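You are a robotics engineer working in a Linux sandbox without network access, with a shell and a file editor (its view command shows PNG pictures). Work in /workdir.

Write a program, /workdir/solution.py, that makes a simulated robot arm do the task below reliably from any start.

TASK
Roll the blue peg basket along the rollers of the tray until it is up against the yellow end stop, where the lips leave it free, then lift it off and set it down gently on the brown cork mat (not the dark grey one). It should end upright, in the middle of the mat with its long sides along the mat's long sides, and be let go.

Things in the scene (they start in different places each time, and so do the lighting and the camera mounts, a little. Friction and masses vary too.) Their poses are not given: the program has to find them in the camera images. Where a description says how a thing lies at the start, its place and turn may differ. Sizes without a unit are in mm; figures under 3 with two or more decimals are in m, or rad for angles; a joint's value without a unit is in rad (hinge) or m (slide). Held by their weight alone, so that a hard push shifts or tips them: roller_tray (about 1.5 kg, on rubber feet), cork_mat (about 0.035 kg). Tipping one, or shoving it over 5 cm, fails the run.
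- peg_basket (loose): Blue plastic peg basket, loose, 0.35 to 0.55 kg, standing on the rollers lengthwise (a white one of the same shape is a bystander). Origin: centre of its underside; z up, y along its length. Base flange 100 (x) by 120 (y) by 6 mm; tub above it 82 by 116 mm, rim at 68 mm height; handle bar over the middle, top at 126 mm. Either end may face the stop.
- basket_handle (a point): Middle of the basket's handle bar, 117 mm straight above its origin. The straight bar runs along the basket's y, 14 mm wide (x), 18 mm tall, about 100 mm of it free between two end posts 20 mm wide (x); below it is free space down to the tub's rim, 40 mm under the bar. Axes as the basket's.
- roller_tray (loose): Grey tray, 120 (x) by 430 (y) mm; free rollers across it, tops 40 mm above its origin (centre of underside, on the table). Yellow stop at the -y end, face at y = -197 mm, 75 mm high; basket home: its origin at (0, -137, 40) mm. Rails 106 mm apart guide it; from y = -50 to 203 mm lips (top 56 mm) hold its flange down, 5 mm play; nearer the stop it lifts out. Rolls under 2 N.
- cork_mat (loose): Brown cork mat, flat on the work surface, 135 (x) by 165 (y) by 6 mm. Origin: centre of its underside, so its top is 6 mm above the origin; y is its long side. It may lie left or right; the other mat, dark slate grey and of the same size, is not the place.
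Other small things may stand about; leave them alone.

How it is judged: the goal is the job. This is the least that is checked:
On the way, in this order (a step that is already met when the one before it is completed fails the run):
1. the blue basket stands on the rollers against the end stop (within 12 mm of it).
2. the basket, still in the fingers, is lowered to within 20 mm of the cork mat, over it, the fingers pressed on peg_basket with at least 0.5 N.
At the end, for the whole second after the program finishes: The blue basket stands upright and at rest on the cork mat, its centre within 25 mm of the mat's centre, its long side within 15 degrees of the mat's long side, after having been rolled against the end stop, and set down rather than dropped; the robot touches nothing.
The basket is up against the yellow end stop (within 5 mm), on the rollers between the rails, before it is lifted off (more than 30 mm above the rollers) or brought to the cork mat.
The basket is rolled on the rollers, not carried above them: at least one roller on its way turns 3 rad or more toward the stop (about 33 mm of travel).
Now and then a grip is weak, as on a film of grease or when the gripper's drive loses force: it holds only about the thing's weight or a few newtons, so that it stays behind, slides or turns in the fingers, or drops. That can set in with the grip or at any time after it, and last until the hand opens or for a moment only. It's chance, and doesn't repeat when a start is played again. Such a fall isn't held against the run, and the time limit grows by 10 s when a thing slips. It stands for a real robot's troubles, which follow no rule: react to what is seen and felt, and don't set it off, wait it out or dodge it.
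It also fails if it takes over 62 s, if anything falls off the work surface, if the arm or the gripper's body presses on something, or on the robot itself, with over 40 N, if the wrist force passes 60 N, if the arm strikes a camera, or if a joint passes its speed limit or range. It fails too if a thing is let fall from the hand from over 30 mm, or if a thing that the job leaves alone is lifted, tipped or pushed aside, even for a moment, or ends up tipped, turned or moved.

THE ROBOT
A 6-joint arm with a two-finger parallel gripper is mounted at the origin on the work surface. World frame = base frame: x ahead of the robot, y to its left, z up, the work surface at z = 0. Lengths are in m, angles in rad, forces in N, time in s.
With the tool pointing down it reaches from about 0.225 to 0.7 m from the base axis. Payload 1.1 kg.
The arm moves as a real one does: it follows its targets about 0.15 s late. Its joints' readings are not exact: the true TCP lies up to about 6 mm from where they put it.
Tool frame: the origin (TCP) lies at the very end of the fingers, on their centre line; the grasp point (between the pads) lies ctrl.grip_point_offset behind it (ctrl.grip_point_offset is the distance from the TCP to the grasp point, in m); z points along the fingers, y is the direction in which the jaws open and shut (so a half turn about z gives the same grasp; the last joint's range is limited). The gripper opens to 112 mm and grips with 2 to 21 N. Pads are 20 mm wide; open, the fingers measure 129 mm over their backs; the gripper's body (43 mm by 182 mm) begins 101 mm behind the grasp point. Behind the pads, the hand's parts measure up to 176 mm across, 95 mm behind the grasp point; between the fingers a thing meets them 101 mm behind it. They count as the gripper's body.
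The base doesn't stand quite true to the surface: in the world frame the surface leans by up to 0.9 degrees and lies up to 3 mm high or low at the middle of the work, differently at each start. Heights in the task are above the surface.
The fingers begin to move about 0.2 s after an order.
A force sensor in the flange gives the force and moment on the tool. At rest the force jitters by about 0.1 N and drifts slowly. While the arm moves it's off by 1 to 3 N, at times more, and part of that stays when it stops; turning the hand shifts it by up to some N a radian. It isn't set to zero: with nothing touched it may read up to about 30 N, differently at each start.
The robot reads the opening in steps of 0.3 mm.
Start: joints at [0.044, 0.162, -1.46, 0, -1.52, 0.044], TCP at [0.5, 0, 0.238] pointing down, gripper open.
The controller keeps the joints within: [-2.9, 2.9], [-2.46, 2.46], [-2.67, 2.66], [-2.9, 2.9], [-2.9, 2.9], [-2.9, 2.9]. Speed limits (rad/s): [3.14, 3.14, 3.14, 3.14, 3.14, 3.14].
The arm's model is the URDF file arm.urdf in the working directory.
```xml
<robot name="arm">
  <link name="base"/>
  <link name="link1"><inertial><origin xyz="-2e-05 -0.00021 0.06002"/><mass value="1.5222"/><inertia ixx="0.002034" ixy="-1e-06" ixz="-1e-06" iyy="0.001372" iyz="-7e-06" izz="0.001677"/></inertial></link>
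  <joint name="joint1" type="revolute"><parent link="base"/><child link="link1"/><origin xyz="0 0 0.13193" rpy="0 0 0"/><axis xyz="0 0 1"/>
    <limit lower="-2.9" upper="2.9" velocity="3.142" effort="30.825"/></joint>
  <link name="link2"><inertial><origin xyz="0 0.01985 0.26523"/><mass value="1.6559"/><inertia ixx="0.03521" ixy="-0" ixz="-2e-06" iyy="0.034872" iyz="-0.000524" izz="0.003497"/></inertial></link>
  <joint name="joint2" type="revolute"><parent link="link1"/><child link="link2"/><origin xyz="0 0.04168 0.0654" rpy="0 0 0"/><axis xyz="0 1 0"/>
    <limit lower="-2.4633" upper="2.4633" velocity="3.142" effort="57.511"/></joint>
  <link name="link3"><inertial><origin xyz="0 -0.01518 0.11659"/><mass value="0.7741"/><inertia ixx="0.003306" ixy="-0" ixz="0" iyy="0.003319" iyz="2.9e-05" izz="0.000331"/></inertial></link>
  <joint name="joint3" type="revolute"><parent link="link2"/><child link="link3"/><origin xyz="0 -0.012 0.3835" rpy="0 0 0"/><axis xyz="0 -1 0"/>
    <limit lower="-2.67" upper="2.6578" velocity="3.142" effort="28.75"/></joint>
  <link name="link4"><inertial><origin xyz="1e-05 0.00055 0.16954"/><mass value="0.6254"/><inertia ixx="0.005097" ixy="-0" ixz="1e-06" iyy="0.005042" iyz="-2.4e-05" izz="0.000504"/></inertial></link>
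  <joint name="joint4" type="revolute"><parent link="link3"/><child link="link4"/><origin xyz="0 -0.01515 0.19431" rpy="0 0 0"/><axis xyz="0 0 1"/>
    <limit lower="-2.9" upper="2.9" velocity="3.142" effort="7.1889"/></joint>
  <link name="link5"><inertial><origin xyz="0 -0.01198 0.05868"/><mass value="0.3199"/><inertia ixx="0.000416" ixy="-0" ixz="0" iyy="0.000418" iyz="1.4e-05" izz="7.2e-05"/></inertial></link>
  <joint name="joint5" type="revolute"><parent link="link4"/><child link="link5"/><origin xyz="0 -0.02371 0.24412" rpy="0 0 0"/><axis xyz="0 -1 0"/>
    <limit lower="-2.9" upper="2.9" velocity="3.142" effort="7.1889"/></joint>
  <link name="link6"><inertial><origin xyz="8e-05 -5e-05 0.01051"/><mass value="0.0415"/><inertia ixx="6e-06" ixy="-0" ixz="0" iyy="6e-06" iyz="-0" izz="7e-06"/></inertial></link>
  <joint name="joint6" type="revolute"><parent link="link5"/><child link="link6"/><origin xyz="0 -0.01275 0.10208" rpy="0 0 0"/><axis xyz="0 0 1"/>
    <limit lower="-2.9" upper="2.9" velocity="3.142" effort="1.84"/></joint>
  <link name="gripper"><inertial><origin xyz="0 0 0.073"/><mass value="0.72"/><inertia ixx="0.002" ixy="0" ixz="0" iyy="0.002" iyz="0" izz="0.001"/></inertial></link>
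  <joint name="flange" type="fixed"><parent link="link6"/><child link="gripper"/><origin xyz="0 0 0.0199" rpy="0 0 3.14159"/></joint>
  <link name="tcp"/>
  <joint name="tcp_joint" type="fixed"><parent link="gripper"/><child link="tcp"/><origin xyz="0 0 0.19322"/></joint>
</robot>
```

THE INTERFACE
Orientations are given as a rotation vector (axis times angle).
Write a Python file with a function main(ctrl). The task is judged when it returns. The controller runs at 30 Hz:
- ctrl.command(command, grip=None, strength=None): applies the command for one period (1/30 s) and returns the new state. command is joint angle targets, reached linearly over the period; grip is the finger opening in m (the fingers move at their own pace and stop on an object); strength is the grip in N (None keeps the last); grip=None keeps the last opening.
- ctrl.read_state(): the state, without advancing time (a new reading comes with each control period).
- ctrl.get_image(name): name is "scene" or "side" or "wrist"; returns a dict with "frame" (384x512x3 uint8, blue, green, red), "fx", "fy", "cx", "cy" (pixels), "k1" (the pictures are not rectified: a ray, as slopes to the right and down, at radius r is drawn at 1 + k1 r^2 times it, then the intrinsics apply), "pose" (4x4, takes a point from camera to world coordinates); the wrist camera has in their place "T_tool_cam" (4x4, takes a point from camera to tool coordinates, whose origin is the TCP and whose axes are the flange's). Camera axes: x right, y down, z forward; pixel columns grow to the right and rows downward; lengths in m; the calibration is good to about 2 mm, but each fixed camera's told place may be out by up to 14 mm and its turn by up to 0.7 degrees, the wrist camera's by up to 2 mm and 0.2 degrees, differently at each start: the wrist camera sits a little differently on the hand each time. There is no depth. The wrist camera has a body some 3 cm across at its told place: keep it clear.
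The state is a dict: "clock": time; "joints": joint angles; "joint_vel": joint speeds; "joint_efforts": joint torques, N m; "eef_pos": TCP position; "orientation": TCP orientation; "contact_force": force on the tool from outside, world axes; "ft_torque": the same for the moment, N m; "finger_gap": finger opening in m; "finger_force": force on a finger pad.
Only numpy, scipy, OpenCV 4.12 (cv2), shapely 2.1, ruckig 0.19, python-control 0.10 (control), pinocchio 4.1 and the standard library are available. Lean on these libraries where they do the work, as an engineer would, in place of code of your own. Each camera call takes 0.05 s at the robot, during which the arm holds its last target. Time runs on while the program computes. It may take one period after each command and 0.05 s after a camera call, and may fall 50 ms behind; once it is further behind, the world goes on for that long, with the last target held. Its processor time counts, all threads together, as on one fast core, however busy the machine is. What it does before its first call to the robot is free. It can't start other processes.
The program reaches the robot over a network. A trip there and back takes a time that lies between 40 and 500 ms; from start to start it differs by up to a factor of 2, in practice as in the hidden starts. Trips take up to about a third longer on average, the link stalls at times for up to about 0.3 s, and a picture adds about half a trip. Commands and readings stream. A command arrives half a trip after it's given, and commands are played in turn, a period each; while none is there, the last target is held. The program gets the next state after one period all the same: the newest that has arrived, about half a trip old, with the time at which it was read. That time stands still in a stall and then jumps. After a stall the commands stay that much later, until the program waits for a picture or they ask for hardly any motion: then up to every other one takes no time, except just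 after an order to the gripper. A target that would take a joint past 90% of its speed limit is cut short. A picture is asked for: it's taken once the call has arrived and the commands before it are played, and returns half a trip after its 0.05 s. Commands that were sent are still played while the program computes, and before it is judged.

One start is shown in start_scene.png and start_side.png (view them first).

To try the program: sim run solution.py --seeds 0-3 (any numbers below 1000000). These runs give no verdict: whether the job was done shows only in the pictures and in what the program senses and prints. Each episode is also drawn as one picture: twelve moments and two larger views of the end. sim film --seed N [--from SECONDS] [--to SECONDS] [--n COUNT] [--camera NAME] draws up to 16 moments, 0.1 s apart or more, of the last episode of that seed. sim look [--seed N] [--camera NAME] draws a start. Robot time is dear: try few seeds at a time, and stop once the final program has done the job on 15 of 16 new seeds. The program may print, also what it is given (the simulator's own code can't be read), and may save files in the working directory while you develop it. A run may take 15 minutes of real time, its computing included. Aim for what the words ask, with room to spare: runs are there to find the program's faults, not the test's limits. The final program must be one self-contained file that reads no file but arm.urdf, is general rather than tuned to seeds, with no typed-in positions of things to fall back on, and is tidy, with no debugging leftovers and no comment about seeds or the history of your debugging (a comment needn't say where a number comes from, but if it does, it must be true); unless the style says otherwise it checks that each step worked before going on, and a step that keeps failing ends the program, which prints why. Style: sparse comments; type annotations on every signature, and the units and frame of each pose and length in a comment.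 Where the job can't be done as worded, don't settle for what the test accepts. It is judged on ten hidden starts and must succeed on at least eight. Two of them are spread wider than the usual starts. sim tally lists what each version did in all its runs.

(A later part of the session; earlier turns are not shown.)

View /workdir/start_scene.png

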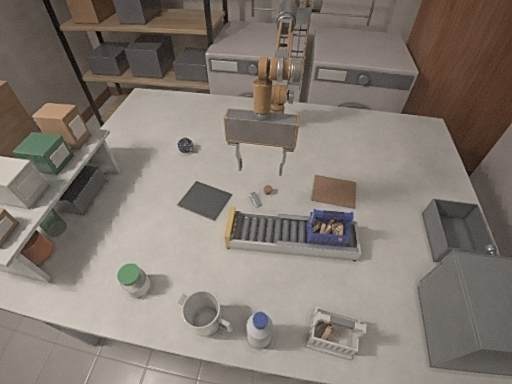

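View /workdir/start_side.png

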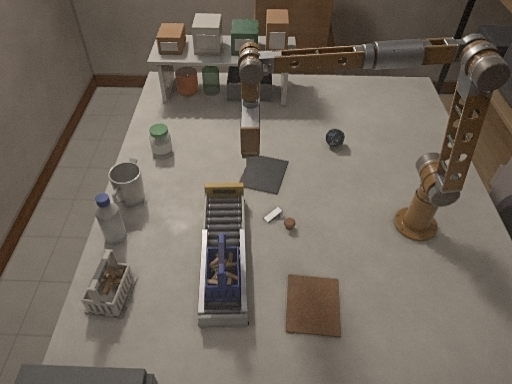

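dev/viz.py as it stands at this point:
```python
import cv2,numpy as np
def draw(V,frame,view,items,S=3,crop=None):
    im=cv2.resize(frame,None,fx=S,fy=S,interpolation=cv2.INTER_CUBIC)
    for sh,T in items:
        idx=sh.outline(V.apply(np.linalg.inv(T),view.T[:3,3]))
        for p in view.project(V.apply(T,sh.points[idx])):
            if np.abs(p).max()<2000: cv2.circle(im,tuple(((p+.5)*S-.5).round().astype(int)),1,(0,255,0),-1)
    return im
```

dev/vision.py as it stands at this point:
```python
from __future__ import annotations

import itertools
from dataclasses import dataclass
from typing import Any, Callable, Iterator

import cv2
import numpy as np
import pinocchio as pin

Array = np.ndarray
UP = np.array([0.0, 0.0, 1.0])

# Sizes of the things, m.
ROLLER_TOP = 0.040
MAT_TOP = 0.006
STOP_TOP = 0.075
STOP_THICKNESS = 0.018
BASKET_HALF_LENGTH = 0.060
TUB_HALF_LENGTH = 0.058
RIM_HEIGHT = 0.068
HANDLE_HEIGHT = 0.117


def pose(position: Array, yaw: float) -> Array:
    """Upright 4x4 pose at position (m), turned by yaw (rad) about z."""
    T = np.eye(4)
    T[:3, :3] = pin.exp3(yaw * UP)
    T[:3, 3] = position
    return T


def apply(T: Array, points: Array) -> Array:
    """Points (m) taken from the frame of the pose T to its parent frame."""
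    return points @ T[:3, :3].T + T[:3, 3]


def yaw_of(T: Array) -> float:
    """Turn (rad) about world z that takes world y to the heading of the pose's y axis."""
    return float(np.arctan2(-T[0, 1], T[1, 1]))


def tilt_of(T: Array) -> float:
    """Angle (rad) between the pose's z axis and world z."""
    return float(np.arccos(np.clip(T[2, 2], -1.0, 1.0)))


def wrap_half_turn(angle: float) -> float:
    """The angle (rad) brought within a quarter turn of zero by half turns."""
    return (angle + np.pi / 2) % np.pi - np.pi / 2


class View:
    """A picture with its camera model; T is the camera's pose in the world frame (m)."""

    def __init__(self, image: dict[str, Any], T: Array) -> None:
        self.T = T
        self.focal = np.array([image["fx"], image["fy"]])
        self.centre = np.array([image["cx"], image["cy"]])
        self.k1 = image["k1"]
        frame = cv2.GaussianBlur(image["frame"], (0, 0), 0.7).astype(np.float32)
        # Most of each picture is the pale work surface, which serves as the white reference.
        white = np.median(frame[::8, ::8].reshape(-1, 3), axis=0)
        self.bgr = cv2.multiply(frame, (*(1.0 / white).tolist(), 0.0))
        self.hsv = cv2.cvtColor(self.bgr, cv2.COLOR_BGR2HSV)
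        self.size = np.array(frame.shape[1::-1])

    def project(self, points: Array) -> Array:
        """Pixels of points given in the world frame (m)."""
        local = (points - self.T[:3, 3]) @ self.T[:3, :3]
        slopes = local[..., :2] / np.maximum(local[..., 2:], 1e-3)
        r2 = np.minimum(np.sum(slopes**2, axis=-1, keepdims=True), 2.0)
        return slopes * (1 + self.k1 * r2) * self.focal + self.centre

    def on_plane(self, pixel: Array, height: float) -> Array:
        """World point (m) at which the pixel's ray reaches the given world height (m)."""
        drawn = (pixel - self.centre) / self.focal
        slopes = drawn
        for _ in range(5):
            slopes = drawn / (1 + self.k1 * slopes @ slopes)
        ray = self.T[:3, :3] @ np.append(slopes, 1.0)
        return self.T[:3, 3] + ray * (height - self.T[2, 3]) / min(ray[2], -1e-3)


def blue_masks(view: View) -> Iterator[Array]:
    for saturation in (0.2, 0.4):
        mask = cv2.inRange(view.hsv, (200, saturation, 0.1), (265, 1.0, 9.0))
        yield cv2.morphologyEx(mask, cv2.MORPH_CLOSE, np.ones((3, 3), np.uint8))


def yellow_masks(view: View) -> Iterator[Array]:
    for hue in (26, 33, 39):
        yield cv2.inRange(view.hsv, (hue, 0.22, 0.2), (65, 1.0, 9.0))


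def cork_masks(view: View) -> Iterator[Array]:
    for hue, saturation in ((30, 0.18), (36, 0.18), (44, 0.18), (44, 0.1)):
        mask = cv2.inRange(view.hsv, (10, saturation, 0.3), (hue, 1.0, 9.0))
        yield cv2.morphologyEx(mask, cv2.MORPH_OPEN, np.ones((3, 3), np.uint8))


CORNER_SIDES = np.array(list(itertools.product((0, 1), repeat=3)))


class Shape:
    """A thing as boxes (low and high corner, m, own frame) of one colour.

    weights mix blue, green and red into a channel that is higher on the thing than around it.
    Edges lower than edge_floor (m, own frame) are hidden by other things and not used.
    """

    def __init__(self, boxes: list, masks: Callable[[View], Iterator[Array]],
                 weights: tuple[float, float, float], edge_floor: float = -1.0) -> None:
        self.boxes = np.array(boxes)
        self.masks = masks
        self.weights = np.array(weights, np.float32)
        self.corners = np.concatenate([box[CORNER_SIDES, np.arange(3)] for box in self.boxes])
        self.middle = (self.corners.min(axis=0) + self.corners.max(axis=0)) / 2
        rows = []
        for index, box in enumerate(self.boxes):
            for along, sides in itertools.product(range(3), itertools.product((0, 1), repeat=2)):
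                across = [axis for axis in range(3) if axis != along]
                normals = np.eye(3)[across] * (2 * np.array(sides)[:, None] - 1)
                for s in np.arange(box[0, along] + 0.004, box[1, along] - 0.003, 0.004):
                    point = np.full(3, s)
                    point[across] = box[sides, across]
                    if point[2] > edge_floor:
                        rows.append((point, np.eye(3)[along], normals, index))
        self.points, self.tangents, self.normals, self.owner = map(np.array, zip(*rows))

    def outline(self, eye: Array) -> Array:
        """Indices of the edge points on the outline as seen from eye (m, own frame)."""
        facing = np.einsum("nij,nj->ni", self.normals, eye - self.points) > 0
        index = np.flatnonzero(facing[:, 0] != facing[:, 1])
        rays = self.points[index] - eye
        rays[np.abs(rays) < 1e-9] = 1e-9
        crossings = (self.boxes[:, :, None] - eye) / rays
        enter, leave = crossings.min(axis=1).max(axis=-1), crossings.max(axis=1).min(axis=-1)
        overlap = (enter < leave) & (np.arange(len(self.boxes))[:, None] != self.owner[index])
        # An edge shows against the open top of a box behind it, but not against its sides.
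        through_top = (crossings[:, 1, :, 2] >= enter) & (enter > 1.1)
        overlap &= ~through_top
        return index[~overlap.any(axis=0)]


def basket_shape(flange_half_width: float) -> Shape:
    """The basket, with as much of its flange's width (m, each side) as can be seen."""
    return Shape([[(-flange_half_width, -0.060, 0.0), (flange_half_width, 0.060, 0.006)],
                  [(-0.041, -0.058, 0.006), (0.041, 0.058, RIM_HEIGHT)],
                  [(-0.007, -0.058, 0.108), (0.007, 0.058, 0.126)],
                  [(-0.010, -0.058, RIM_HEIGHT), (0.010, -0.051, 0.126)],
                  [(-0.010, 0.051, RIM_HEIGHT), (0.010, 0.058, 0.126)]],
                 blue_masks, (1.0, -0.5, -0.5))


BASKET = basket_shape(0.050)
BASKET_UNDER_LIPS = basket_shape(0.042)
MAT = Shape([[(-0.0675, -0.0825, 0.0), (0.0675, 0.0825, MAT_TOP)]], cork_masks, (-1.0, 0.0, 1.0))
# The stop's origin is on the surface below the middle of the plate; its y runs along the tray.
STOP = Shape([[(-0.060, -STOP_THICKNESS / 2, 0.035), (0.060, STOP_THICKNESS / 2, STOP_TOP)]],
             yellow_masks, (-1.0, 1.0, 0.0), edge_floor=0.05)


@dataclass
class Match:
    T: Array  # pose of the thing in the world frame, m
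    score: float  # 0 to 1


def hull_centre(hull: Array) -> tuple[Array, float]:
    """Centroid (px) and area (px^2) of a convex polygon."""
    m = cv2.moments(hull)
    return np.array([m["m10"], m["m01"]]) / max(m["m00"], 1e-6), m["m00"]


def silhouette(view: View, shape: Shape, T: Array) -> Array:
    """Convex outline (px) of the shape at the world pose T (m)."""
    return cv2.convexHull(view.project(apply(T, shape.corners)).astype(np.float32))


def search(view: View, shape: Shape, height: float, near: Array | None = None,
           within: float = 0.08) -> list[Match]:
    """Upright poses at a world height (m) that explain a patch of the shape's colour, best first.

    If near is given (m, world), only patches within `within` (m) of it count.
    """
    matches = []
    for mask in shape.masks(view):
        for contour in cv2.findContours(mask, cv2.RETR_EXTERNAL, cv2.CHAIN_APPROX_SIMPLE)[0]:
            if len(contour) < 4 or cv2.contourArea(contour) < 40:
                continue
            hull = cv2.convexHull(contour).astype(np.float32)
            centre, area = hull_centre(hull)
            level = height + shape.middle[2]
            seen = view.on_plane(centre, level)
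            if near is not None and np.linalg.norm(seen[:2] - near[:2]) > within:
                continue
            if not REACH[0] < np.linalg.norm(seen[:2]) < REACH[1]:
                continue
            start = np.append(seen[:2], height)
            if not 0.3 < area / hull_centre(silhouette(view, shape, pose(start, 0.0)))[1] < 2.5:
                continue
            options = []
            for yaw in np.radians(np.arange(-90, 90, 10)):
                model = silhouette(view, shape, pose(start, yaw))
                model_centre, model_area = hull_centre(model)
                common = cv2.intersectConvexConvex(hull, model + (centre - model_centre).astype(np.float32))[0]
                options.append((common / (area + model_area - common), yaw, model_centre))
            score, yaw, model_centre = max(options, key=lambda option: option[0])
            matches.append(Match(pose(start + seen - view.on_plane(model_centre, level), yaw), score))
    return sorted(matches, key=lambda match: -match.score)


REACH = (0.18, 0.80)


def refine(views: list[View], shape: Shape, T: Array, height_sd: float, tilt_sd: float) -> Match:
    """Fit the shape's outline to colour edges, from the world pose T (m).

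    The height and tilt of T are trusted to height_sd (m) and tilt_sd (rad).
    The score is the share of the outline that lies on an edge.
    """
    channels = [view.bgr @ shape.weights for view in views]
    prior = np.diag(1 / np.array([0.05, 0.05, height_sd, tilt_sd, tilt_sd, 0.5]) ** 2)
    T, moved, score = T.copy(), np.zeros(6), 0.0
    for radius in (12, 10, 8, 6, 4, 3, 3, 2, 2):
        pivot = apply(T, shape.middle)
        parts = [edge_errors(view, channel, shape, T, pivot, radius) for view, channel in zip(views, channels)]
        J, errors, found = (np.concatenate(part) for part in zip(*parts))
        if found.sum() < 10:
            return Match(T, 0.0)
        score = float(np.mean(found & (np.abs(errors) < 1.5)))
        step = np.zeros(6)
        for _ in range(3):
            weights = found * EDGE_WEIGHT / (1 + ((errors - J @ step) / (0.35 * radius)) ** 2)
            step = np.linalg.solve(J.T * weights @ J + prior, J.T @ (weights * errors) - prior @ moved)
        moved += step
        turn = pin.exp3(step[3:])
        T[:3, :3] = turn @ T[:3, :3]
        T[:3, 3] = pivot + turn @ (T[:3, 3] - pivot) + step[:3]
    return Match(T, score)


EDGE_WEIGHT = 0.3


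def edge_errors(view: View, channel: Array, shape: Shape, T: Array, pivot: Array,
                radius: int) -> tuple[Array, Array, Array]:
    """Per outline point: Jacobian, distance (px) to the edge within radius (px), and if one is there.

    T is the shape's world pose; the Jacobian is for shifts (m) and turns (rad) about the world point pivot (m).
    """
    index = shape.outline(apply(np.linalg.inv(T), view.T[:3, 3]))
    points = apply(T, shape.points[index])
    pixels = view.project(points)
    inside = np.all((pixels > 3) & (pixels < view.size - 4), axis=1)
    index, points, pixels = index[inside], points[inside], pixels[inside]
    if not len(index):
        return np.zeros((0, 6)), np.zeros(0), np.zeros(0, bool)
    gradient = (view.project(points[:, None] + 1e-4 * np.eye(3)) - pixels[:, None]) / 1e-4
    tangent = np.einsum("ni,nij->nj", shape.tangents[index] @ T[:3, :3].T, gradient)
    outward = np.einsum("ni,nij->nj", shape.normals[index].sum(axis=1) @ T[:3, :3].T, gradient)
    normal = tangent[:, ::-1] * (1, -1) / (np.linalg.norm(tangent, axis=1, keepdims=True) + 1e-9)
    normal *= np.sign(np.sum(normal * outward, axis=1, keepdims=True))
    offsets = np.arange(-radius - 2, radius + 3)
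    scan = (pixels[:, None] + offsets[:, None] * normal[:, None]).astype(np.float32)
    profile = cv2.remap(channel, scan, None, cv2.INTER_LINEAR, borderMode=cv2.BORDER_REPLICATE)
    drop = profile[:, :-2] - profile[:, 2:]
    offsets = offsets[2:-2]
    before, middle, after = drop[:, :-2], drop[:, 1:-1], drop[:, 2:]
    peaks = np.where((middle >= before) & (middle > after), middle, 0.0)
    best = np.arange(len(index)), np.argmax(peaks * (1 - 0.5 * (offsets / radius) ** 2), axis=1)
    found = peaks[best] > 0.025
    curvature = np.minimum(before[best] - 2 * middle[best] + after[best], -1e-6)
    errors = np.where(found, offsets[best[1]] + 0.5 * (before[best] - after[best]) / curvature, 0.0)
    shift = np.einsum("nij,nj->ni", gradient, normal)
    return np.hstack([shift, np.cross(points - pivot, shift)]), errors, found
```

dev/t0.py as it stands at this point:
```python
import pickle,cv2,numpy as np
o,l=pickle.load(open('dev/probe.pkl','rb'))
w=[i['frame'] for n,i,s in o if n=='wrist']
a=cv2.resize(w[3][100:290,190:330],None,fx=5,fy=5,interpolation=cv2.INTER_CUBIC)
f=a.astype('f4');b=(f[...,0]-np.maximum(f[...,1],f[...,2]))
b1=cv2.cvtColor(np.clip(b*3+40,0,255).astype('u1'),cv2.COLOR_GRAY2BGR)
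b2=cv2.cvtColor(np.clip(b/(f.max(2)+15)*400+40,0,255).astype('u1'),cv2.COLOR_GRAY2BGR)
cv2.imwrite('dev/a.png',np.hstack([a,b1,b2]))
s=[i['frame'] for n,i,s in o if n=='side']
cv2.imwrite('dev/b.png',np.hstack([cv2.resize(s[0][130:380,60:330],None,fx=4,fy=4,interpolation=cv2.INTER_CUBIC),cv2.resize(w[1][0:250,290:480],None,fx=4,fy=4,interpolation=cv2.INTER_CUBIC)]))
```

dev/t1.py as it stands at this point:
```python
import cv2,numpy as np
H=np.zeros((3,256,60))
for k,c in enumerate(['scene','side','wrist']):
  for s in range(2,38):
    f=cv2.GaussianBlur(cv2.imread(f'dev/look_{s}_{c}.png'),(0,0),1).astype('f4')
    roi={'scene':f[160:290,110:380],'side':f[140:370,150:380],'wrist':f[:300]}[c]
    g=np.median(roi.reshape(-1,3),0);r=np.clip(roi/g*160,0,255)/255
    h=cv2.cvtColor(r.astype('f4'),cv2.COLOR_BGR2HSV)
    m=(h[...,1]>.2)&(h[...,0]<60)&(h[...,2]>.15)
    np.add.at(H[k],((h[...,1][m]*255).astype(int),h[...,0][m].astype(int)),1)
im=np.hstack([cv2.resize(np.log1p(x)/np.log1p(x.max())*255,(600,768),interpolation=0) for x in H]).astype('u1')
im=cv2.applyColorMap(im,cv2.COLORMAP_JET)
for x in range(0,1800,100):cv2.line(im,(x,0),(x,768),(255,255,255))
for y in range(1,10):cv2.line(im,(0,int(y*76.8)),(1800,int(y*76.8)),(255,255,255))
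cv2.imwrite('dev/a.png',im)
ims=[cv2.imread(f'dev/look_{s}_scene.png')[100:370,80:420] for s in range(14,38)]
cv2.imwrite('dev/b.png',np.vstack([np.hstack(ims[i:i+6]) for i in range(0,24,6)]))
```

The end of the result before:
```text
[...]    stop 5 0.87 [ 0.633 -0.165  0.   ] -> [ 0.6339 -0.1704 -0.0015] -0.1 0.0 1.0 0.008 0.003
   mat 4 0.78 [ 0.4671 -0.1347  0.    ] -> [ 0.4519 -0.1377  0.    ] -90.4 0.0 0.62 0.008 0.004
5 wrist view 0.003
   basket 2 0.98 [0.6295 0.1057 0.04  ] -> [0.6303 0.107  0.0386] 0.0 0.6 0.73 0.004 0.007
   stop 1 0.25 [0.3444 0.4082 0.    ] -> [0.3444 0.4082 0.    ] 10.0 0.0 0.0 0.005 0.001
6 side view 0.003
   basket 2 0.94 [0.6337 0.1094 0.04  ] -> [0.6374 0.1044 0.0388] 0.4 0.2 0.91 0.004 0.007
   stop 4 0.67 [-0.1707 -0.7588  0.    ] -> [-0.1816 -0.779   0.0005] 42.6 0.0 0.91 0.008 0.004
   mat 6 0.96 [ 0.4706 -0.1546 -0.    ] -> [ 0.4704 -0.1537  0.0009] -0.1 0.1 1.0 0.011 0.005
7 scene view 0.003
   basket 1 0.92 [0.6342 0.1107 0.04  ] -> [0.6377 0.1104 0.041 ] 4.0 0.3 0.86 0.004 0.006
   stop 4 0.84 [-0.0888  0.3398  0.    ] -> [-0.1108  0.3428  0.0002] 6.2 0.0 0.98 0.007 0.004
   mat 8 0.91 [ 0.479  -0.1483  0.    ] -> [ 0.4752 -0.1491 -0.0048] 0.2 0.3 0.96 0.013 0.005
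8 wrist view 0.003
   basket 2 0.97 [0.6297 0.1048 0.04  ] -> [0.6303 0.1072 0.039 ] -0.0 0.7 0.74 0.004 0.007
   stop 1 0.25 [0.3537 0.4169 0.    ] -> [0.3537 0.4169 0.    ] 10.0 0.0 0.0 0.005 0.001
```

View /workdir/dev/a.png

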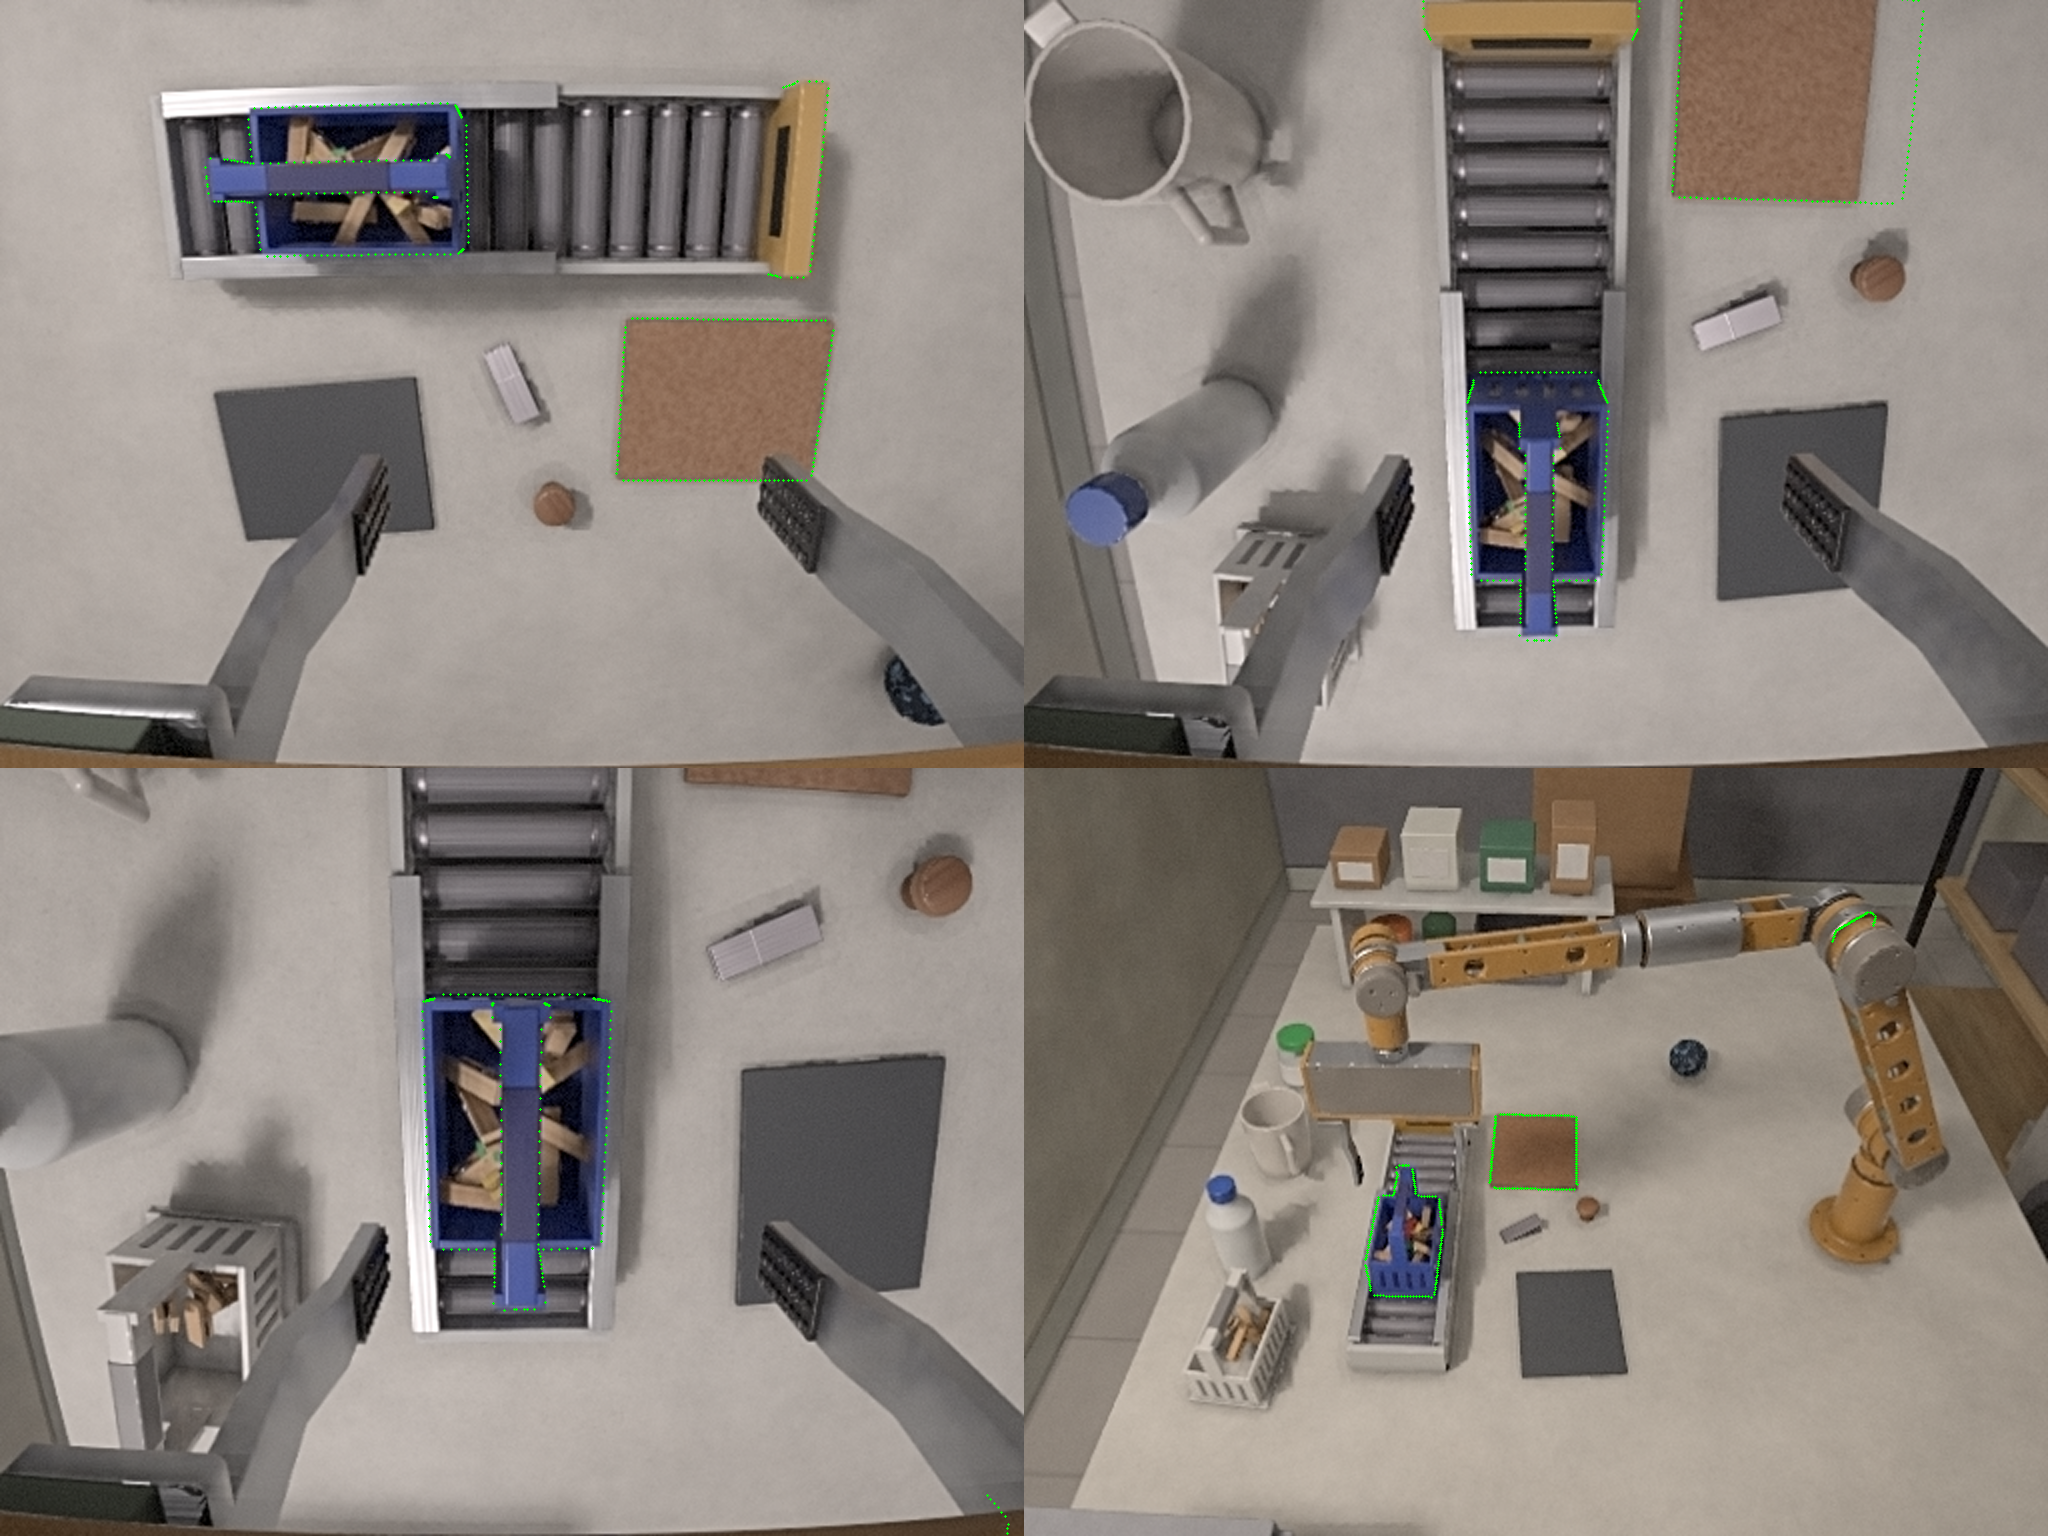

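```bash
cd /workdir; python3 - <<'E'
v=open('dev/vision.py').read()
v=v.replace('''from __future__ import annotations
''','''"""Roll the blue peg basket to the yellow stop, lift it off and set it down on the cork mat.

Lengths are in m, angles in rad, forces in N and times in s. Poses are 4x4 matrices.
"""
''').replace("import itertools\nfrom dataclasses import dataclass\nfrom typing import Any, Callable, Iterator","import itertools\nfrom typing import Any, Callable, Iterator, NamedTuple")
v=v.replace("@dataclass\nclass Match:","class Match(NamedTuple):")
v=v.replace("import pinocchio as pin\n","import pinocchio as pin\nimport ruckig\n")
v=v.replace("\n\nREACH = (0.18, 0.80)\n","").replace("\n\nEDGE_WEIGHT = 0.3\n","")
v=v.replace("(0.35 * radius)","(0.35 * radius)").replace("found * EDGE_WEIGHT /","0.3 * found /")
v=v.replace("MAT = Shape([[(-0.0675, -0.0825, 0.0),","MAT = Shape([[(-0.0675, -0.0825, MAT_TOP - 1e-4),")
v=v.replace("HANDLE_HEIGHT = 0.117\n",'''HANDLE_HEIGHT = 0.117
PAD_HALF_WIDTH = 0.010

PERIOD = 1 / 30  # s
REACH = (0.18, 0.80)  # m from the base axis, where things are looked for
OPEN_GAP = 0.112  # m
PUSH_GAP = 0.044  # m, so that the fingers pass either side of the handle's post
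GRIP_FORCE = 21.0  # N
TRAVEL_HEIGHT = 0.23  # m, world, of the TCP of the empty hand
CARRY_HEIGHT = STOP_TOP + 0.015  # m, of the basket's underside above the surface
# Tool axes in a thing's frame: fingers down, jaws along x, wrist camera on the -y side.
HAND_AXES = np.array([[0.0, -1.0, 0.0], [-1.0, 0.0, 0.0], [0.0, 0.0, -1.0]])


class TaskError(Exception):
    """A step failed for good."""
''')
open('solution.py','w').write(v+'''

def hand_at(T: Array, y: float, z: float) -> Array:
    """World pose of the tool with its TCP at (0, y, z) (m) in the frame of the world pose T."""
    local = np.eye(4)
    local[:3, :3] = HAND_AXES
    local[:3, 3] = (0.0, y, z)
    return T @ local


def shifted(T: Array, offset: Array) -> Array:
    """The world pose T moved by offset (m, world)."""
    return pose(offset, 0.0) @ T


def upright(T: Array) -> Array:
    """The world pose T (m) without its tilt."""
    return pose(T[:3, 3], yaw_of(T))


def wrist_turn(tool: Array) -> float:
    """Angle (rad) of the last joint for a downward tool pose (world, m)."""
    angle = np.arctan2(tool[1, 3], tool[0, 3]) - np.arctan2(tool[1, 0], tool[0, 0])
    return float((angle + np.pi) % (2 * np.pi) - np.pi)


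class Arm:
    """Straight-line motion of the TCP, the gripper, and the cameras."""

    def __init__(self, ctrl: Any) -> None:
        self.ctrl = ctrl
        self.model = pin.buildModelFromUrdf("arm.urdf")
        self.data = self.model.createData()
        self.tcp = self.model.getFrameId("tcp")
        self.state = ctrl.read_state()
        self.q = np.array(self.state["joints"])  # last target, rad
        self.gap = OPEN_GAP  # ordered finger opening, m
        self.forces = [np.array(self.state["contact_force"])]  # latest readings, N, world

    def forward(self, q: Array) -> Array:
        """World pose (m) of the tool at joint angles q (rad)."""
        pin.framesForwardKinematics(self.model, self.data, q)
        return self.data.oMf[self.tcp].homogeneous.copy()

    def inverse(self, tool: Array, q: Array) -> Array:
        """Joint angles (rad) near q for the world pose tool (m)."""
        for _ in range(20):
            now = self.forward(q)
            error = np.append(tool[:3, 3] - now[:3, 3], pin.log3(tool[:3, :3] @ now[:3, :3].T))
            if np.linalg.norm(error) < 1e-5 and np.all(np.abs(q) < self.model.upperPositionLimit - 0.02):
                return q
            J = pin.computeFrameJacobian(self.model, self.data, q, self.tcp, pin.LOCAL_WORLD_ALIGNED)
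            q = q + np.linalg.solve(J.T @ J + 1e-7 * np.eye(6), J.T @ error)
        raise TaskError(f"the arm cannot reach {np.round(tool[:3, 3], 3)}")

    def target(self) -> Array:
        """Ordered world pose of the tool (m)."""
        return self.forward(self.q)

    def measured(self) -> Array:
        """World pose of the tool (m) by the joint readings."""
        return self.forward(np.array(self.state["joints"]))

    def force(self, count: int = 3) -> Array:
        """Force on the tool (N, world axes, not zeroed), averaged over the last readings."""
        return np.mean(self.forces[-count:], axis=0)

    def step(self) -> None:
        self.state = self.ctrl.command(self.q, grip=self.gap, strength=GRIP_FORCE)
        self.forces = self.forces[-9:] + [np.array(self.state["contact_force"])]

    def wait(self, seconds: float, until: Callable[[], bool] = lambda: False) -> bool:
        for _ in range(round(seconds / PERIOD)):
            self.step()
            if until():
                return True
        return False

    def settle(self) -> None:
        self.wait(1.5, lambda: np.abs(self.state["joints"] - self.q).max() < 0.002
                  and np.abs(self.state["joint_vel"]).max() < 0.01)

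    def open_to(self, gap: float) -> None:
        """Set the finger opening (m) and wait for it."""
        self.gap = gap
        if not self.wait(2.5, lambda: abs(self.state["finger_gap"] - gap) < 0.003):
            raise TaskError("the fingers do not reach the ordered opening")

    def move(self, goal: Array, speed: float = 0.3, acceleration: float = 0.8,
             guard: Callable[[], bool] = lambda: False) -> bool:
        """Move straight to the world pose goal (m; m/s, m/s^2). False if the guard stopped it."""
        start = self.target()
        travel = goal[:3, 3] - start[:3, 3]
        swing = np.arctan2(goal[1, 3], goal[0, 3]) - np.arctan2(start[1, 3], start[0, 3])
        spin = swing - (wrist_turn(goal) - wrist_turn(start))
        lean = pin.log3(pin.exp3(-spin * UP) @ goal[:3, :3] @ start[:3, :3].T)
        length = max(np.linalg.norm(travel), 0.2 * (abs(spin) + np.linalg.norm(lean)), 1e-4)
        request, profile = ruckig.InputParameter(1), ruckig.Trajectory(1)
        request.target_position = [length]
        request.max_velocity, request.max_acceleration = [speed], [acceleration]
        request.max_jerk = [6 * acceleration]
        ruckig.Ruckig(1).calculate(request, profile)
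        for tick in range(1, int(np.ceil(profile.duration / PERIOD)) + 1):
            s = profile.at_time(min(tick * PERIOD, profile.duration))[0][0] / length
            tool = pose(start[:3, 3] + s * travel, s * spin)
            tool[:3, :3] = tool[:3, :3] @ pin.exp3(s * lean) @ start[:3, :3]
            self.q = self.inverse(tool, self.q)
            self.step()
            if guard():
                return False
        return True

    def probe(self, goal: Array, speed: float, limit: float) -> bool:
        """Move to the world pose goal (m) at speed (m/s); stop, True, if resisted with over limit (N)."""
        direction = goal[:3, 3] - self.target()[:3, 3]
        direction /= np.linalg.norm(direction) + 1e-9
        rest = self.force(5)

        def resisted() -> bool:
            return (rest - self.force()) @ direction > limit

        if self.move(goal, speed, 0.4, resisted):
            self.wait(1.0, lambda: resisted() or np.abs(self.state["joints"] - self.q).max() < 0.002)
            if not resisted():
                return False
        # The target leads the arm; take it back to where the contact was felt.
        self.move(self.measured(), 0.1, 3.0)
        return True

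    def look(self, camera: str = "wrist") -> View:
        if camera != "wrist":
            image = self.ctrl.get_image(camera)
            return View(image, np.array(image["pose"]))
        self.settle()
        image = self.ctrl.get_image(camera)
        self.state = self.ctrl.read_state()
        return View(image, self.measured() @ np.array(image["T_tool_cam"]))


class Job:
    """The steps of the task. basket, stop and mat are the latest world poses (m) of those things."""

    def __init__(self, ctrl: Any) -> None:
        self.arm = Arm(ctrl)
        self.grasp_height = HANDLE_HEIGHT - ctrl.grip_point_offset - 0.002  # m, TCP in the basket's frame
        self.basket, self.stop, self.mat = survey([self.arm.look("scene"), self.arm.look("side")])

    def report(self, text: str) -> None:
        print(f"{self.arm.state['clock']:5.1f} s: {text}")

    def facing(self, T: Array) -> Array:
        """The world pose T (m) or its half-turned twin, whichever suits the last joint."""
        twins = [T, T @ pose(np.zeros(3), np.pi)]
        twins.sort(key=lambda twin: -twin[:3, 1] @ self.stop[:3, 1])
        return twins[0] if abs(wrist_turn(hand_at(twins[0], 0.0, 0.0))) < 2.7 else twins[1]

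    def hover(self, T: Array, y: float, height: float = TRAVEL_HEIGHT) -> View:
        """Wrist picture with the TCP at a world height (m), y (m) along the world pose T's y axis."""
        tool = hand_at(upright(self.facing(T)), y, height - T[2, 3])
        farthest = np.sqrt(0.805**2 - (height + 0.118) ** 2)
        tool[:2, 3] *= np.clip(np.linalg.norm(tool[:2, 3]), 0.24, farthest) / np.linalg.norm(tool[:2, 3])
        self.arm.gap = OPEN_GAP
        self.arm.move(tool)
        return self.arm.look()

    def inspect(self, name: str, shape: Shape, T: Array, y: float, tilt_sd: float = 0.01) -> tuple[Array, View]:
        """Measure a thing near the world pose T (m) from above, the TCP y (m) along its y axis."""
        for retreat in (0.0, 0.03, -0.02):
            view = self.hover(T, y + retreat)
            starts = [T] + [match.T for match in search(view, shape, T[2, 3], T[:3, 3])[:1] if match.score > 0.6]
            best = max((refine([view], shape, start, 0.005, tilt_sd) for start in starts), key=lambda m: m.score)
            if best.score > 0.6:
                self.report(f"{name} at {np.round(best.T[:3, 3], 4)}, turn {np.degrees(wrap_half_turn(yaw_of(best.T))):.1f} deg, "
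                            f"tilt {np.degrees(tilt_of(best.T)):.1f} deg, fit {best.score:.2f}")
                return self.facing(best.T), view
        raise TaskError(f"the wrist camera cannot make out the {name}")

    def measure_scene(self) -> None:
        self.mat = upright(self.inspect("mat", MAT, self.mat, 0.06)[0])
        self.stop = upright(self.inspect("stop", STOP, self.stop, 0.06)[0])
        self.basket = self.inspect("basket", BASKET_UNDER_LIPS, self.basket, 0.0)[0]
        along = self.basket[:3, 3] - self.stop[:3, 3]
        if np.linalg.norm(along[:2]) > 0.15:
            self.stop = pose(self.stop[:3, 3], np.arctan2(-along[0], along[1]))

    def basket_from_home(self) -> Array:
        """The basket's offset (m, tray axes) from its place against the stop."""
        home = (0.0, STOP_THICKNESS / 2 + BASKET_HALF_LENGTH, ROLLER_TOP)
        return apply(np.linalg.inv(self.stop), self.basket[:3, 3]) - home

    def on_rollers(self) -> bool:
        x, y, z = self.basket_from_home()
        return abs(x) < 0.012 and -0.01 < y < 0.3 and abs(z) < 0.012 and tilt_of(self.basket) < 0.06

    def push(self) -> bool:
        """Push the basket by its end wall, so that it stays on the rollers. True if the stop was felt."""
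        arm = self.arm
        height = RIM_HEIGHT - 0.018
        contact = TUB_HALF_LENGTH + PAD_HALF_WIDTH
        start = pose(self.basket[:3, 3], yaw_of(self.stop))
        home = self.stop @ pose(np.array([0.0, STOP_THICKNESS / 2 + BASKET_HALF_LENGTH, ROLLER_TOP]), 0.0)
        home[2, 3] = (home[2, 3] + start[2, 3]) / 2
        above = HANDLE_HEIGHT + 0.035
        arm.gap = PUSH_GAP
        arm.move(hand_at(start, contact + 0.012, above))
        arm.open_to(PUSH_GAP)
        felt = False
        if not arm.probe(hand_at(start, contact + 0.012, height), 0.1, 8.0):
            if not arm.probe(hand_at(home, contact + 0.010, height), 0.09, 8.0):
                arm.wait(0.3)
                felt = arm.probe(hand_at(home, contact - 0.010, height), 0.008, 3.0)
        arm.move(shifted(arm.target(), 0.008 * home[:3, 1]), 0.05)
        arm.move(shifted(arm.target(), (above - height) * UP))
        along = (arm.target()[:3, 3] - start[:3, 3]) @ start[:3, 1] - contact - 0.008
        self.basket = shifted(start, min(along, 0.0) * start[:3, 1])
        return felt

    def roll_to_stop(self) -> None:
        for _ in range(3):
            felt = self.push()
            self.basket, view = self.inspect("basket", BASKET, self.basket, 0.0)
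            self.update_stop(view)
            gap = self.basket_from_home()[1]
            self.report(f"stop {'felt' if felt else 'not felt'}, gap {1000 * gap:.1f} mm")
            if gap < (0.003 if felt else 0.0015):
                return
        raise TaskError("the basket does not come up against the stop")

    def update_stop(self, view: View) -> None:
        match = refine([view], STOP, self.stop, 0.002, 0.005)
        if match.score > 0.6 and np.linalg.norm(match.T[:3, 3] - self.stop[:3, 3]) < 0.02:
            self.stop = pose(match.T[:3, 3], yaw_of(self.stop))

    def has_bar(self) -> bool:
        return 0.008 < self.arm.state["finger_gap"] < 0.024

    def in_hand(self, expected: Array) -> Match:
        """The basket's pose in the tool frame (m), fitted from the expected one."""
        view = self.arm.look()
        tool = self.arm.measured()
        match = refine([view], BASKET, tool @ expected, 0.02, 0.2)
        return Match(np.linalg.inv(tool) @ match.T, match.score)

    def slipped(self, before: Array, after: Match, shift: float, turn: float) -> bool:
        """Whether the basket has moved in the hand (tool frame) by over shift (m) or turn (rad)."""
        change = np.linalg.inv(before) @ after.T
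        moved = np.linalg.norm(apply(change, HANDLE_HEIGHT * UP) - HANDLE_HEIGHT * UP)
        turned = np.linalg.norm(pin.log3(change[:3, :3]))
        self.report(f"in the hand it moved {1000 * moved:.1f} mm and {np.degrees(turned):.1f} deg, fit {after.score:.2f}")
        return not self.has_bar() or after.score < 0.45 or moved > shift or turned > turn

    def pick(self) -> Array | None:
        """Grip the handle and lift a little. The basket's pose in the tool frame (m), or None."""
        arm = self.arm
        basket = self.basket if tilt_of(self.basket) > 0.06 else upright(self.basket)
        grasp = hand_at(basket, 0.0, self.grasp_height)
        arm.gap = PUSH_GAP
        arm.move(hand_at(basket, 0.0, self.grasp_height + 0.04))
        arm.open_to(PUSH_GAP)
        if arm.probe(grasp, 0.08, 8.0):
            return None
        arm.gap = 0.0
        arm.wait(1.5, lambda: arm.state["finger_force"] > 0.8 * GRIP_FORCE)
        if not self.has_bar():
            return None
        held = self.in_hand(np.linalg.inv(grasp) @ basket).T
        jammed = arm.probe(shifted(grasp, 0.012 * UP), 0.04, 12.0)
        lifted = self.in_hand(held)
        if self.slipped(held, lifted, 0.004, 0.08) or jammed:
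            arm.probe(grasp, 0.03, 8.0)
            return None
        return lifted.T

    def place(self, held: Array) -> bool:
        """Carry the basket (pose held, tool frame, m) to the mat and lower it. True if it stayed in the hand."""
        arm = self.arm
        spot = shifted(self.facing(self.mat), MAT_TOP * UP)

        def tool_above_spot(height: float) -> Array:
            return shifted(spot, height * UP) @ np.linalg.inv(held)

        def lost() -> bool:
            return not self.has_bar()

        basket = arm.target() @ held
        far = np.linalg.norm(basket[:2, 3] - spot[:2, 3]) > 0.03
        level = max(self.stop[2, 3], self.mat[2, 3]) + (CARRY_HEIGHT if far else 0.035)
        if arm.probe(shifted(arm.target(), max(level - basket[2, 3], 0.001) * UP), 0.12, 12.0):
            return False
        if lost() or not (arm.move(tool_above_spot(level - spot[2, 3]), 0.3, 0.6, lost)
                          and arm.move(tool_above_spot(0.016), 0.15, 0.6, lost)):
            return False
        now = self.in_hand(held)
        if not self.slipped(held, now, 0.03, 0.5):
            held = now.T
        elif lost():
            return False
        goal = shifted(arm.target(), -0.035 * UP)
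        landed = arm.probe(goal, 0.015, 3.0)
        self.report(f"landed {landed} at {1000 * ((arm.target() @ held)[2, 3] - spot[2, 3]):.1f}")
        return landed and not lost()

    def release(self) -> None:
        arm = self.arm
        arm.settle()
        self.basket = arm.target() @ np.linalg.inv(hand_at(np.eye(4), 0.0, self.grasp_height))
        arm.open_to(PUSH_GAP)
        tool = arm.target()
        arm.move(shifted(tool, -0.04 * tool[:3, 2]), 0.15)

    def run(self) -> None:
        self.measure_scene()
        self.roll_to_stop()
        held = self.pick()
        ok = held is not None and self.place(held)
        self.release()
        self.basket, view = self.inspect("basket", BASKET, self.basket, 0.0)
        m = refine([view], MAT, self.mat, 0.003, 0.005)
        print(ok, m.score, np.round(m.T[:3,3],4), np.round((np.linalg.inv(m.T) @ self.basket)[:3,3],4))


def survey(views: list[View]) -> tuple[Array, Array, Array]:
    """Rough world poses (m) of basket, stop and mat from the fixed cameras."""

    def agreed(name: str, shape: Shape, height: float, fits: Callable[[Array], bool]) -> Array:
        found = [[match for match in search(view, shape, height) if fits(match.T)] for view in views]

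        def support(match: Match) -> float:
            return match.score + 0.5 * sum(
                max((other.score for other in others if np.linalg.norm(other.T[:3, 3] - match.T[:3, 3]) < 0.04), default=0.0)
                for others in found)

        candidates = [match for matches in found for match in matches if match.score > 0.5]
        if not candidates:
            raise TaskError(f"the fixed cameras do not show the {name}")
        return max(candidates, key=support).T

    basket = agreed("basket", BASKET_UNDER_LIPS, ROLLER_TOP, lambda T: True)

    def in_line(T: Array) -> bool:
        x, y, _ = apply(np.linalg.inv(T), basket[:3, 3])
        return 0.05 < abs(y) < 0.39 and abs(x) < 0.4 * abs(y)

    stop = agreed("stop", STOP, 0.0, in_line)
    along = basket[:3, 3] - stop[:3, 3]
    yaw = np.arctan2(-along[0], along[1])
    return pose(basket[:3, 3], yaw), pose(stop[:3, 3], yaw), agreed("cork mat", MAT, 0.0, lambda T: True)


def main(ctrl: Any) -> None:
    try:
        Job(ctrl).run()
    except TaskError as error:
        print(f"Gave up: {error}")
''')
E
cat > dev/rec.py <<'E'
import pickle,sys,os,time,numpy as np
sys.path.insert(0,'/workdir')
import solution
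class P:
    def __init__(s,c):s.c=c;s.log=[];s.ims=[];s.grip_point_offset=c.grip_point_offset
    def command(s,q,grip=None,strength=None):
        st=s.c.command(q,grip=grip,strength=strength);s.log.append((np.array(q),grip,st));return st
    def read_state(s):return s.c.read_state()
    def get_image(s,n):
        im=s.c.get_image(n);s.ims.append((n,im,s.c.read_state()));return im
def main(ctrl):
    p=P(ctrl)
    try:solution.main(p)
    finally:
        n=len([f for f in os.listdir('/workdir/dev/logs')]);name=f'/workdir/dev/logs/{n:03d}_{int(abs(p.ims[0][1]["pose"][0][3])*1e6)}.pkl'
        pickle.dump((p.ims,p.log),open(name,'wb'));print(name)
E
mkdir -p dev/logs
cat > dev/t3.py <<'E'
import sys,pickle;sys.path.insert(0,'.');sys.path.insert(0,'dev')
import solution as V,numpy as np,cv2
from viz import draw
o,l=pickle.load(open('dev/probe.pkl','rb'))
ims=[]
for s in range(2,38):
    f=cv2.imread(f'dev/look_{s}_scene.png');v=V.View({**o[0][1],'frame':f},o[0][1]['pose'])
    f2=cv2.imread(f'dev/look_{s}_side.png');v2=V.View({**o[1][1],'frame':f2},o[1][1]['pose'])
    for w in(v,v2):
      try:
        b,st,m=V.survey([w]);print(s,b[:2,3].round(2),st[:2,3].round(2),m[:2,3].round(2),round(np.degrees(V.yaw_of(st))),round(np.degrees(V.yaw_of(m))),[round(V.search(w,sh,T[2,3],T[:3,3],.03)[0].score,2) for sh,T in((V.BASKET_UNDER_LIPS,b),(V.STOP,st),(V.MAT,m))],end=' | ')
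      except V.TaskError as e:print(s,e,end=' | ')
    print()
E
python3 dev/t3.py
```

```text
2 [ 0.58 -0.02] [ 0.55 -0.31] [ 0.38 -0.23] -6 -10 [0.91, 0.78, 0.93] | 2 the fixed cameras do not show the stop | 
3 [0.63 0.11] [ 0.64 -0.16] [ 0.48 -0.15] 2 0 [0.92, 0.82, 0.92] | 3 [0.63 0.11] [ 0.64 -0.17] [ 0.47 -0.15] 1 0 [0.93, 0.87, 0.93] | 
4 [0.7  0.11] [ 0.68 -0.15] [0.47 0.1 ] -4 0 [0.87, 0.68, 0.91] | 4 [0.67 0.14] [ 0.67 -0.14] [0.43 0.13] -2 0 [0.95, 0.84, 0.96] | 
5 [0.56 0.19] [ 0.54 -0.08] [ 0.49 -0.26] -4 -10 [0.92, 0.77, 0.93] | 5 [0.53 0.2 ] [ 0.52 -0.07] [ 0.45 -0.26] -2 -10 [0.92, 0.85, 0.6] | 
6 [ 0.66 -0.07] [ 0.66 -0.36] [ 0.47 -0.09] 0 10 [0.84, 0.81, 0.91] | 6 [ 0.64 -0.04] [ 0.64 -0.35] [ 0.45 -0.06] -1 10 [0.9, 0.87, 0.93] | 
7 [0.68 0.17] [ 0.67 -0.16] [0.43 0.2 ] -2 0 [0.94, 0.88, 0.95] | 7 [0.67 0.13] [ 0.66 -0.22] [0.42 0.15] -1 0 [0.93, 0.87, 0.93] | 
8 the fixed cameras do not show the stop | 8 [0.61 0.05] [ 0.64 -0.24] [ 0.43 -0.18] 6 0 [0.92, 0.81, 0.89] | 
9 [0.69 0.02] [ 0.71 -0.31] [ 0.51 -0.13] 4 -10 [0.91, 0.79, 0.96] | 9 [0.65 0.01] [ 0.68 -0.34] [ 0.47 -0.15] 4 -10 [0.93, 0.91, 0.95] | 
10 [0.62 0.01] [ 0.6  -0.23] [0.37 0.23] -5 0 [0.88, 0.79, 0.95] | 10 [0.61 0.02] [ 0.6  -0.23] [0.37 0.23] -4 0 [0.93, 0.81, 0.93] | 
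11 the fixed cameras do not show the stop | 11 [0.57 0.21] [ 0.55 -0.15] [0.35 0.21] -3 0 [0.94, 0.75, 0.95] | 
12 [0.72 0.09] [ 0.68 -0.15] [0.57 0.23] -8 0 [0.92, 0.83, 0.94] | 12 [0.68 0.05] [ 0.66 -0.21] [0.51 0.19] -4 0 [0.92, 0.89, 0.96] | 
13 [0.65 0.09] [ 0.65 -0.23] [0.48 0.05] -1 10 [0.92, 0.76, 0.86] | 13 [0.62 0.09] [ 0.6  -0.25] [0.43 0.05] -3 0 [0.91, 0.86, 0.94] | 
14 [0.69 0.1 ] [ 0.71 -0.19] [0.52 0.09] 4 -10 [0.92, 0.69, 0.93] | 14 [0.68 0.11] [ 0.71 -0.19] [0.5  0.11] 6 -10 [0.92, 0.88, 0.96] | 
15 [0.63 0.14] [ 0.6  -0.11] [0.45 0.09] -6 10 [0.9, 0.75, 0.95] | 15 [0.6  0.13] [ 0.57 -0.12] [0.41 0.09] -7 0 [0.93, 0.89, 0.94] | 
16 [ 0.63 -0.09] [ 0.63 -0.31] [0.52 0.21] 0 10 [0.9, 0.79, 0.93] | 16 [ 0.64 -0.11] [ 0.65 -0.37] [0.49 0.2 ] 3 10 [0.91, 0.9, 0.95] | 
17 [0.64 0.04] [ 0.65 -0.22] [0.45 0.15] 2 0 [0.92, 0.81, 0.93] | 17 [0.61 0.03] [ 0.61 -0.27] [0.4  0.15] -1 0 [0.96, 0.84, 0.94] | 
18 [ 0.58 -0.01] [ 0.54 -0.3 ] [0.58 0.26] -8 0 [0.62, 0.8, 0.93] | 18 [ 0.53 -0.03] [ 0.5  -0.36] [0.53 0.24] -5 0 [0.89, 0.52, 0.94] | 
19 [0.58 0.03] [ 0.56 -0.27] [0.39 0.21] -5 0 [0.91, 0.78, 0.91] | 19 the fixed cameras do not show the stop | 
20 [ 0.6 -0.1] [ 0.62 -0.33] [ 0.41 -0.18] 5 0 [0.84, 0.57, 0.93] | 20 [ 0.61 -0.14] [ 0.63 -0.41] [ 0.41 -0.23] 4 0 [0.91, 0.82, 0.91] | 
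21 [0.7  0.01] [ 0.7  -0.32] [ 0.51 -0.24] -1 10 [0.92, 0.79, 0.94] | 21 [0.69 0.01] [ 0.66 -0.33] [ 0.47 -0.23] -5 0 [0.92, 0.85, 0.93] | 
22 [0.66 0.02] [ 0.66 -0.3 ] [0.52 0.28] 0 -10 [0.9, 0.8, 0.93] | 22 [0.63 0.  ] [ 0.66 -0.36] [0.47 0.26] 4 -10 [0.93, 0.91, 0.94] | 
23 [0.68 0.03] [ 0.64 -0.29] [0.48 0.15] -8 0 [0.95, 0.73, 0.91] | 23 [ 0.65 -0.02] [ 0.64 -0.39] [0.42 0.09] -2 0 [0.91, 0.91, 0.93] | 
24 [0.61 0.02] [ 0.61 -0.27] [ 0.41 -0.24] 0 0 [0.9, 0.82, 0.95] | 24 [ 0.59 -0.02] [ 0.59 -0.33] [ 0.39 -0.31] 1 0 [0.94, 0.81, 0.91] | 
25 [ 0.59 -0.01] [ 0.57 -0.25] [ 0.4  -0.24] -6 10 [0.92, 0.82, 0.86] | 25 [ 0.54 -0.04] [ 0.53 -0.32] [ 0.35 -0.32] -2 10 [0.97, 0.88, 0.9] | 
26 [ 0.71 -0.  ] [ 0.73 -0.29] [0.52 0.17] 4 0 [0.91, 0.84, 0.94] | 26 [ 0.67 -0.03] [ 0.68 -0.33] [0.47 0.14] 3 0 [0.94, 0.87, 0.95] | 
27 [ 0.61 -0.01] [ 0.59 -0.31] [0.53 0.27] -4 -10 [0.94, 0.78, 0.92] | 27 [ 0.58 -0.06] [ 0.59 -0.41] [0.47 0.25] 2 -10 [0.94, 0.51, 0.92] | 
28 [0.6  0.12] [ 0.57 -0.14] [0.43 0.22] -6 0 [0.91, 0.68, 0.84] | 28 [0.57 0.11] [ 0.53 -0.17] [0.39 0.21] -7 0 [0.92, 0.86, 0.93] | 
29 [ 0.59 -0.05] [ 0.58 -0.26] [0.57 0.27] -3 0 [0.93, 0.75, 0.89] | 29 [ 0.55 -0.09] [ 0.56 -0.35] [0.51 0.25] 2 0 [0.94, 0.67, 0.94] | 
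30 [0.65 0.07] [ 0.66 -0.25] [ 0.43 -0.2 ] 3 0 [0.91, 0.81, 0.93] | 30 [0.59 0.06] [ 0.61 -0.28] [ 0.36 -0.23] 3 0 [0.94, 0.78, 0.94] | 
31 the fixed cameras do not show the basket | 31 [ 0.59 -0.01] [ 0.6  -0.26] [0.4  0.14] 0 10 [0.92, 0.85, 0.94] | 
32 [0.59 0.16] [ 0.59 -0.16] [ 0.41 -0.27] 1 0 [0.92, 0.77, 0.93] | 32 [0.61 0.16] [ 0.6  -0.19] [ 0.41 -0.31] -1 0 [0.95, 0.85, 0.95] | 
33 [ 0.7  -0.03] [ 0.69 -0.3 ] [0.46 0.09] -2 -10 [0.68, 0.78, 0.92] | 33 the fixed cameras do not show the stop | 
34 [0.64 0.22] [ 0.65 -0.09] [ 0.49 -0.27] 1 0 [0.89, 0.76, 0.95] | 34 [0.64 0.24] [ 0.67 -0.09] [ 0.53 -0.35] 6 10 [0.94, 0.8, 0.53] | 
35 [0.58 0.  ] [ 0.61 -0.22] [ 0.43 -0.28] 9 0 [0.83, 0.8, 0.87] | 35 [0.54 0.01] [ 0.57 -0.22] [ 0.38 -0.28] 5 -10 [0.9, 0.86, 0.92] | 
36 [0.67 0.1 ] [ 0.67 -0.18] [0.47 0.14] 0 0 [0.94, 0.8, 0.89] | 36 [0.63 0.1 ] [ 0.63 -0.2 ] [0.41 0.14] 0 0 [0.96, 0.89, 0.96] | 
37 the fixed cameras do not show the stop | 37 the fixed cameras do not show the stop |
```

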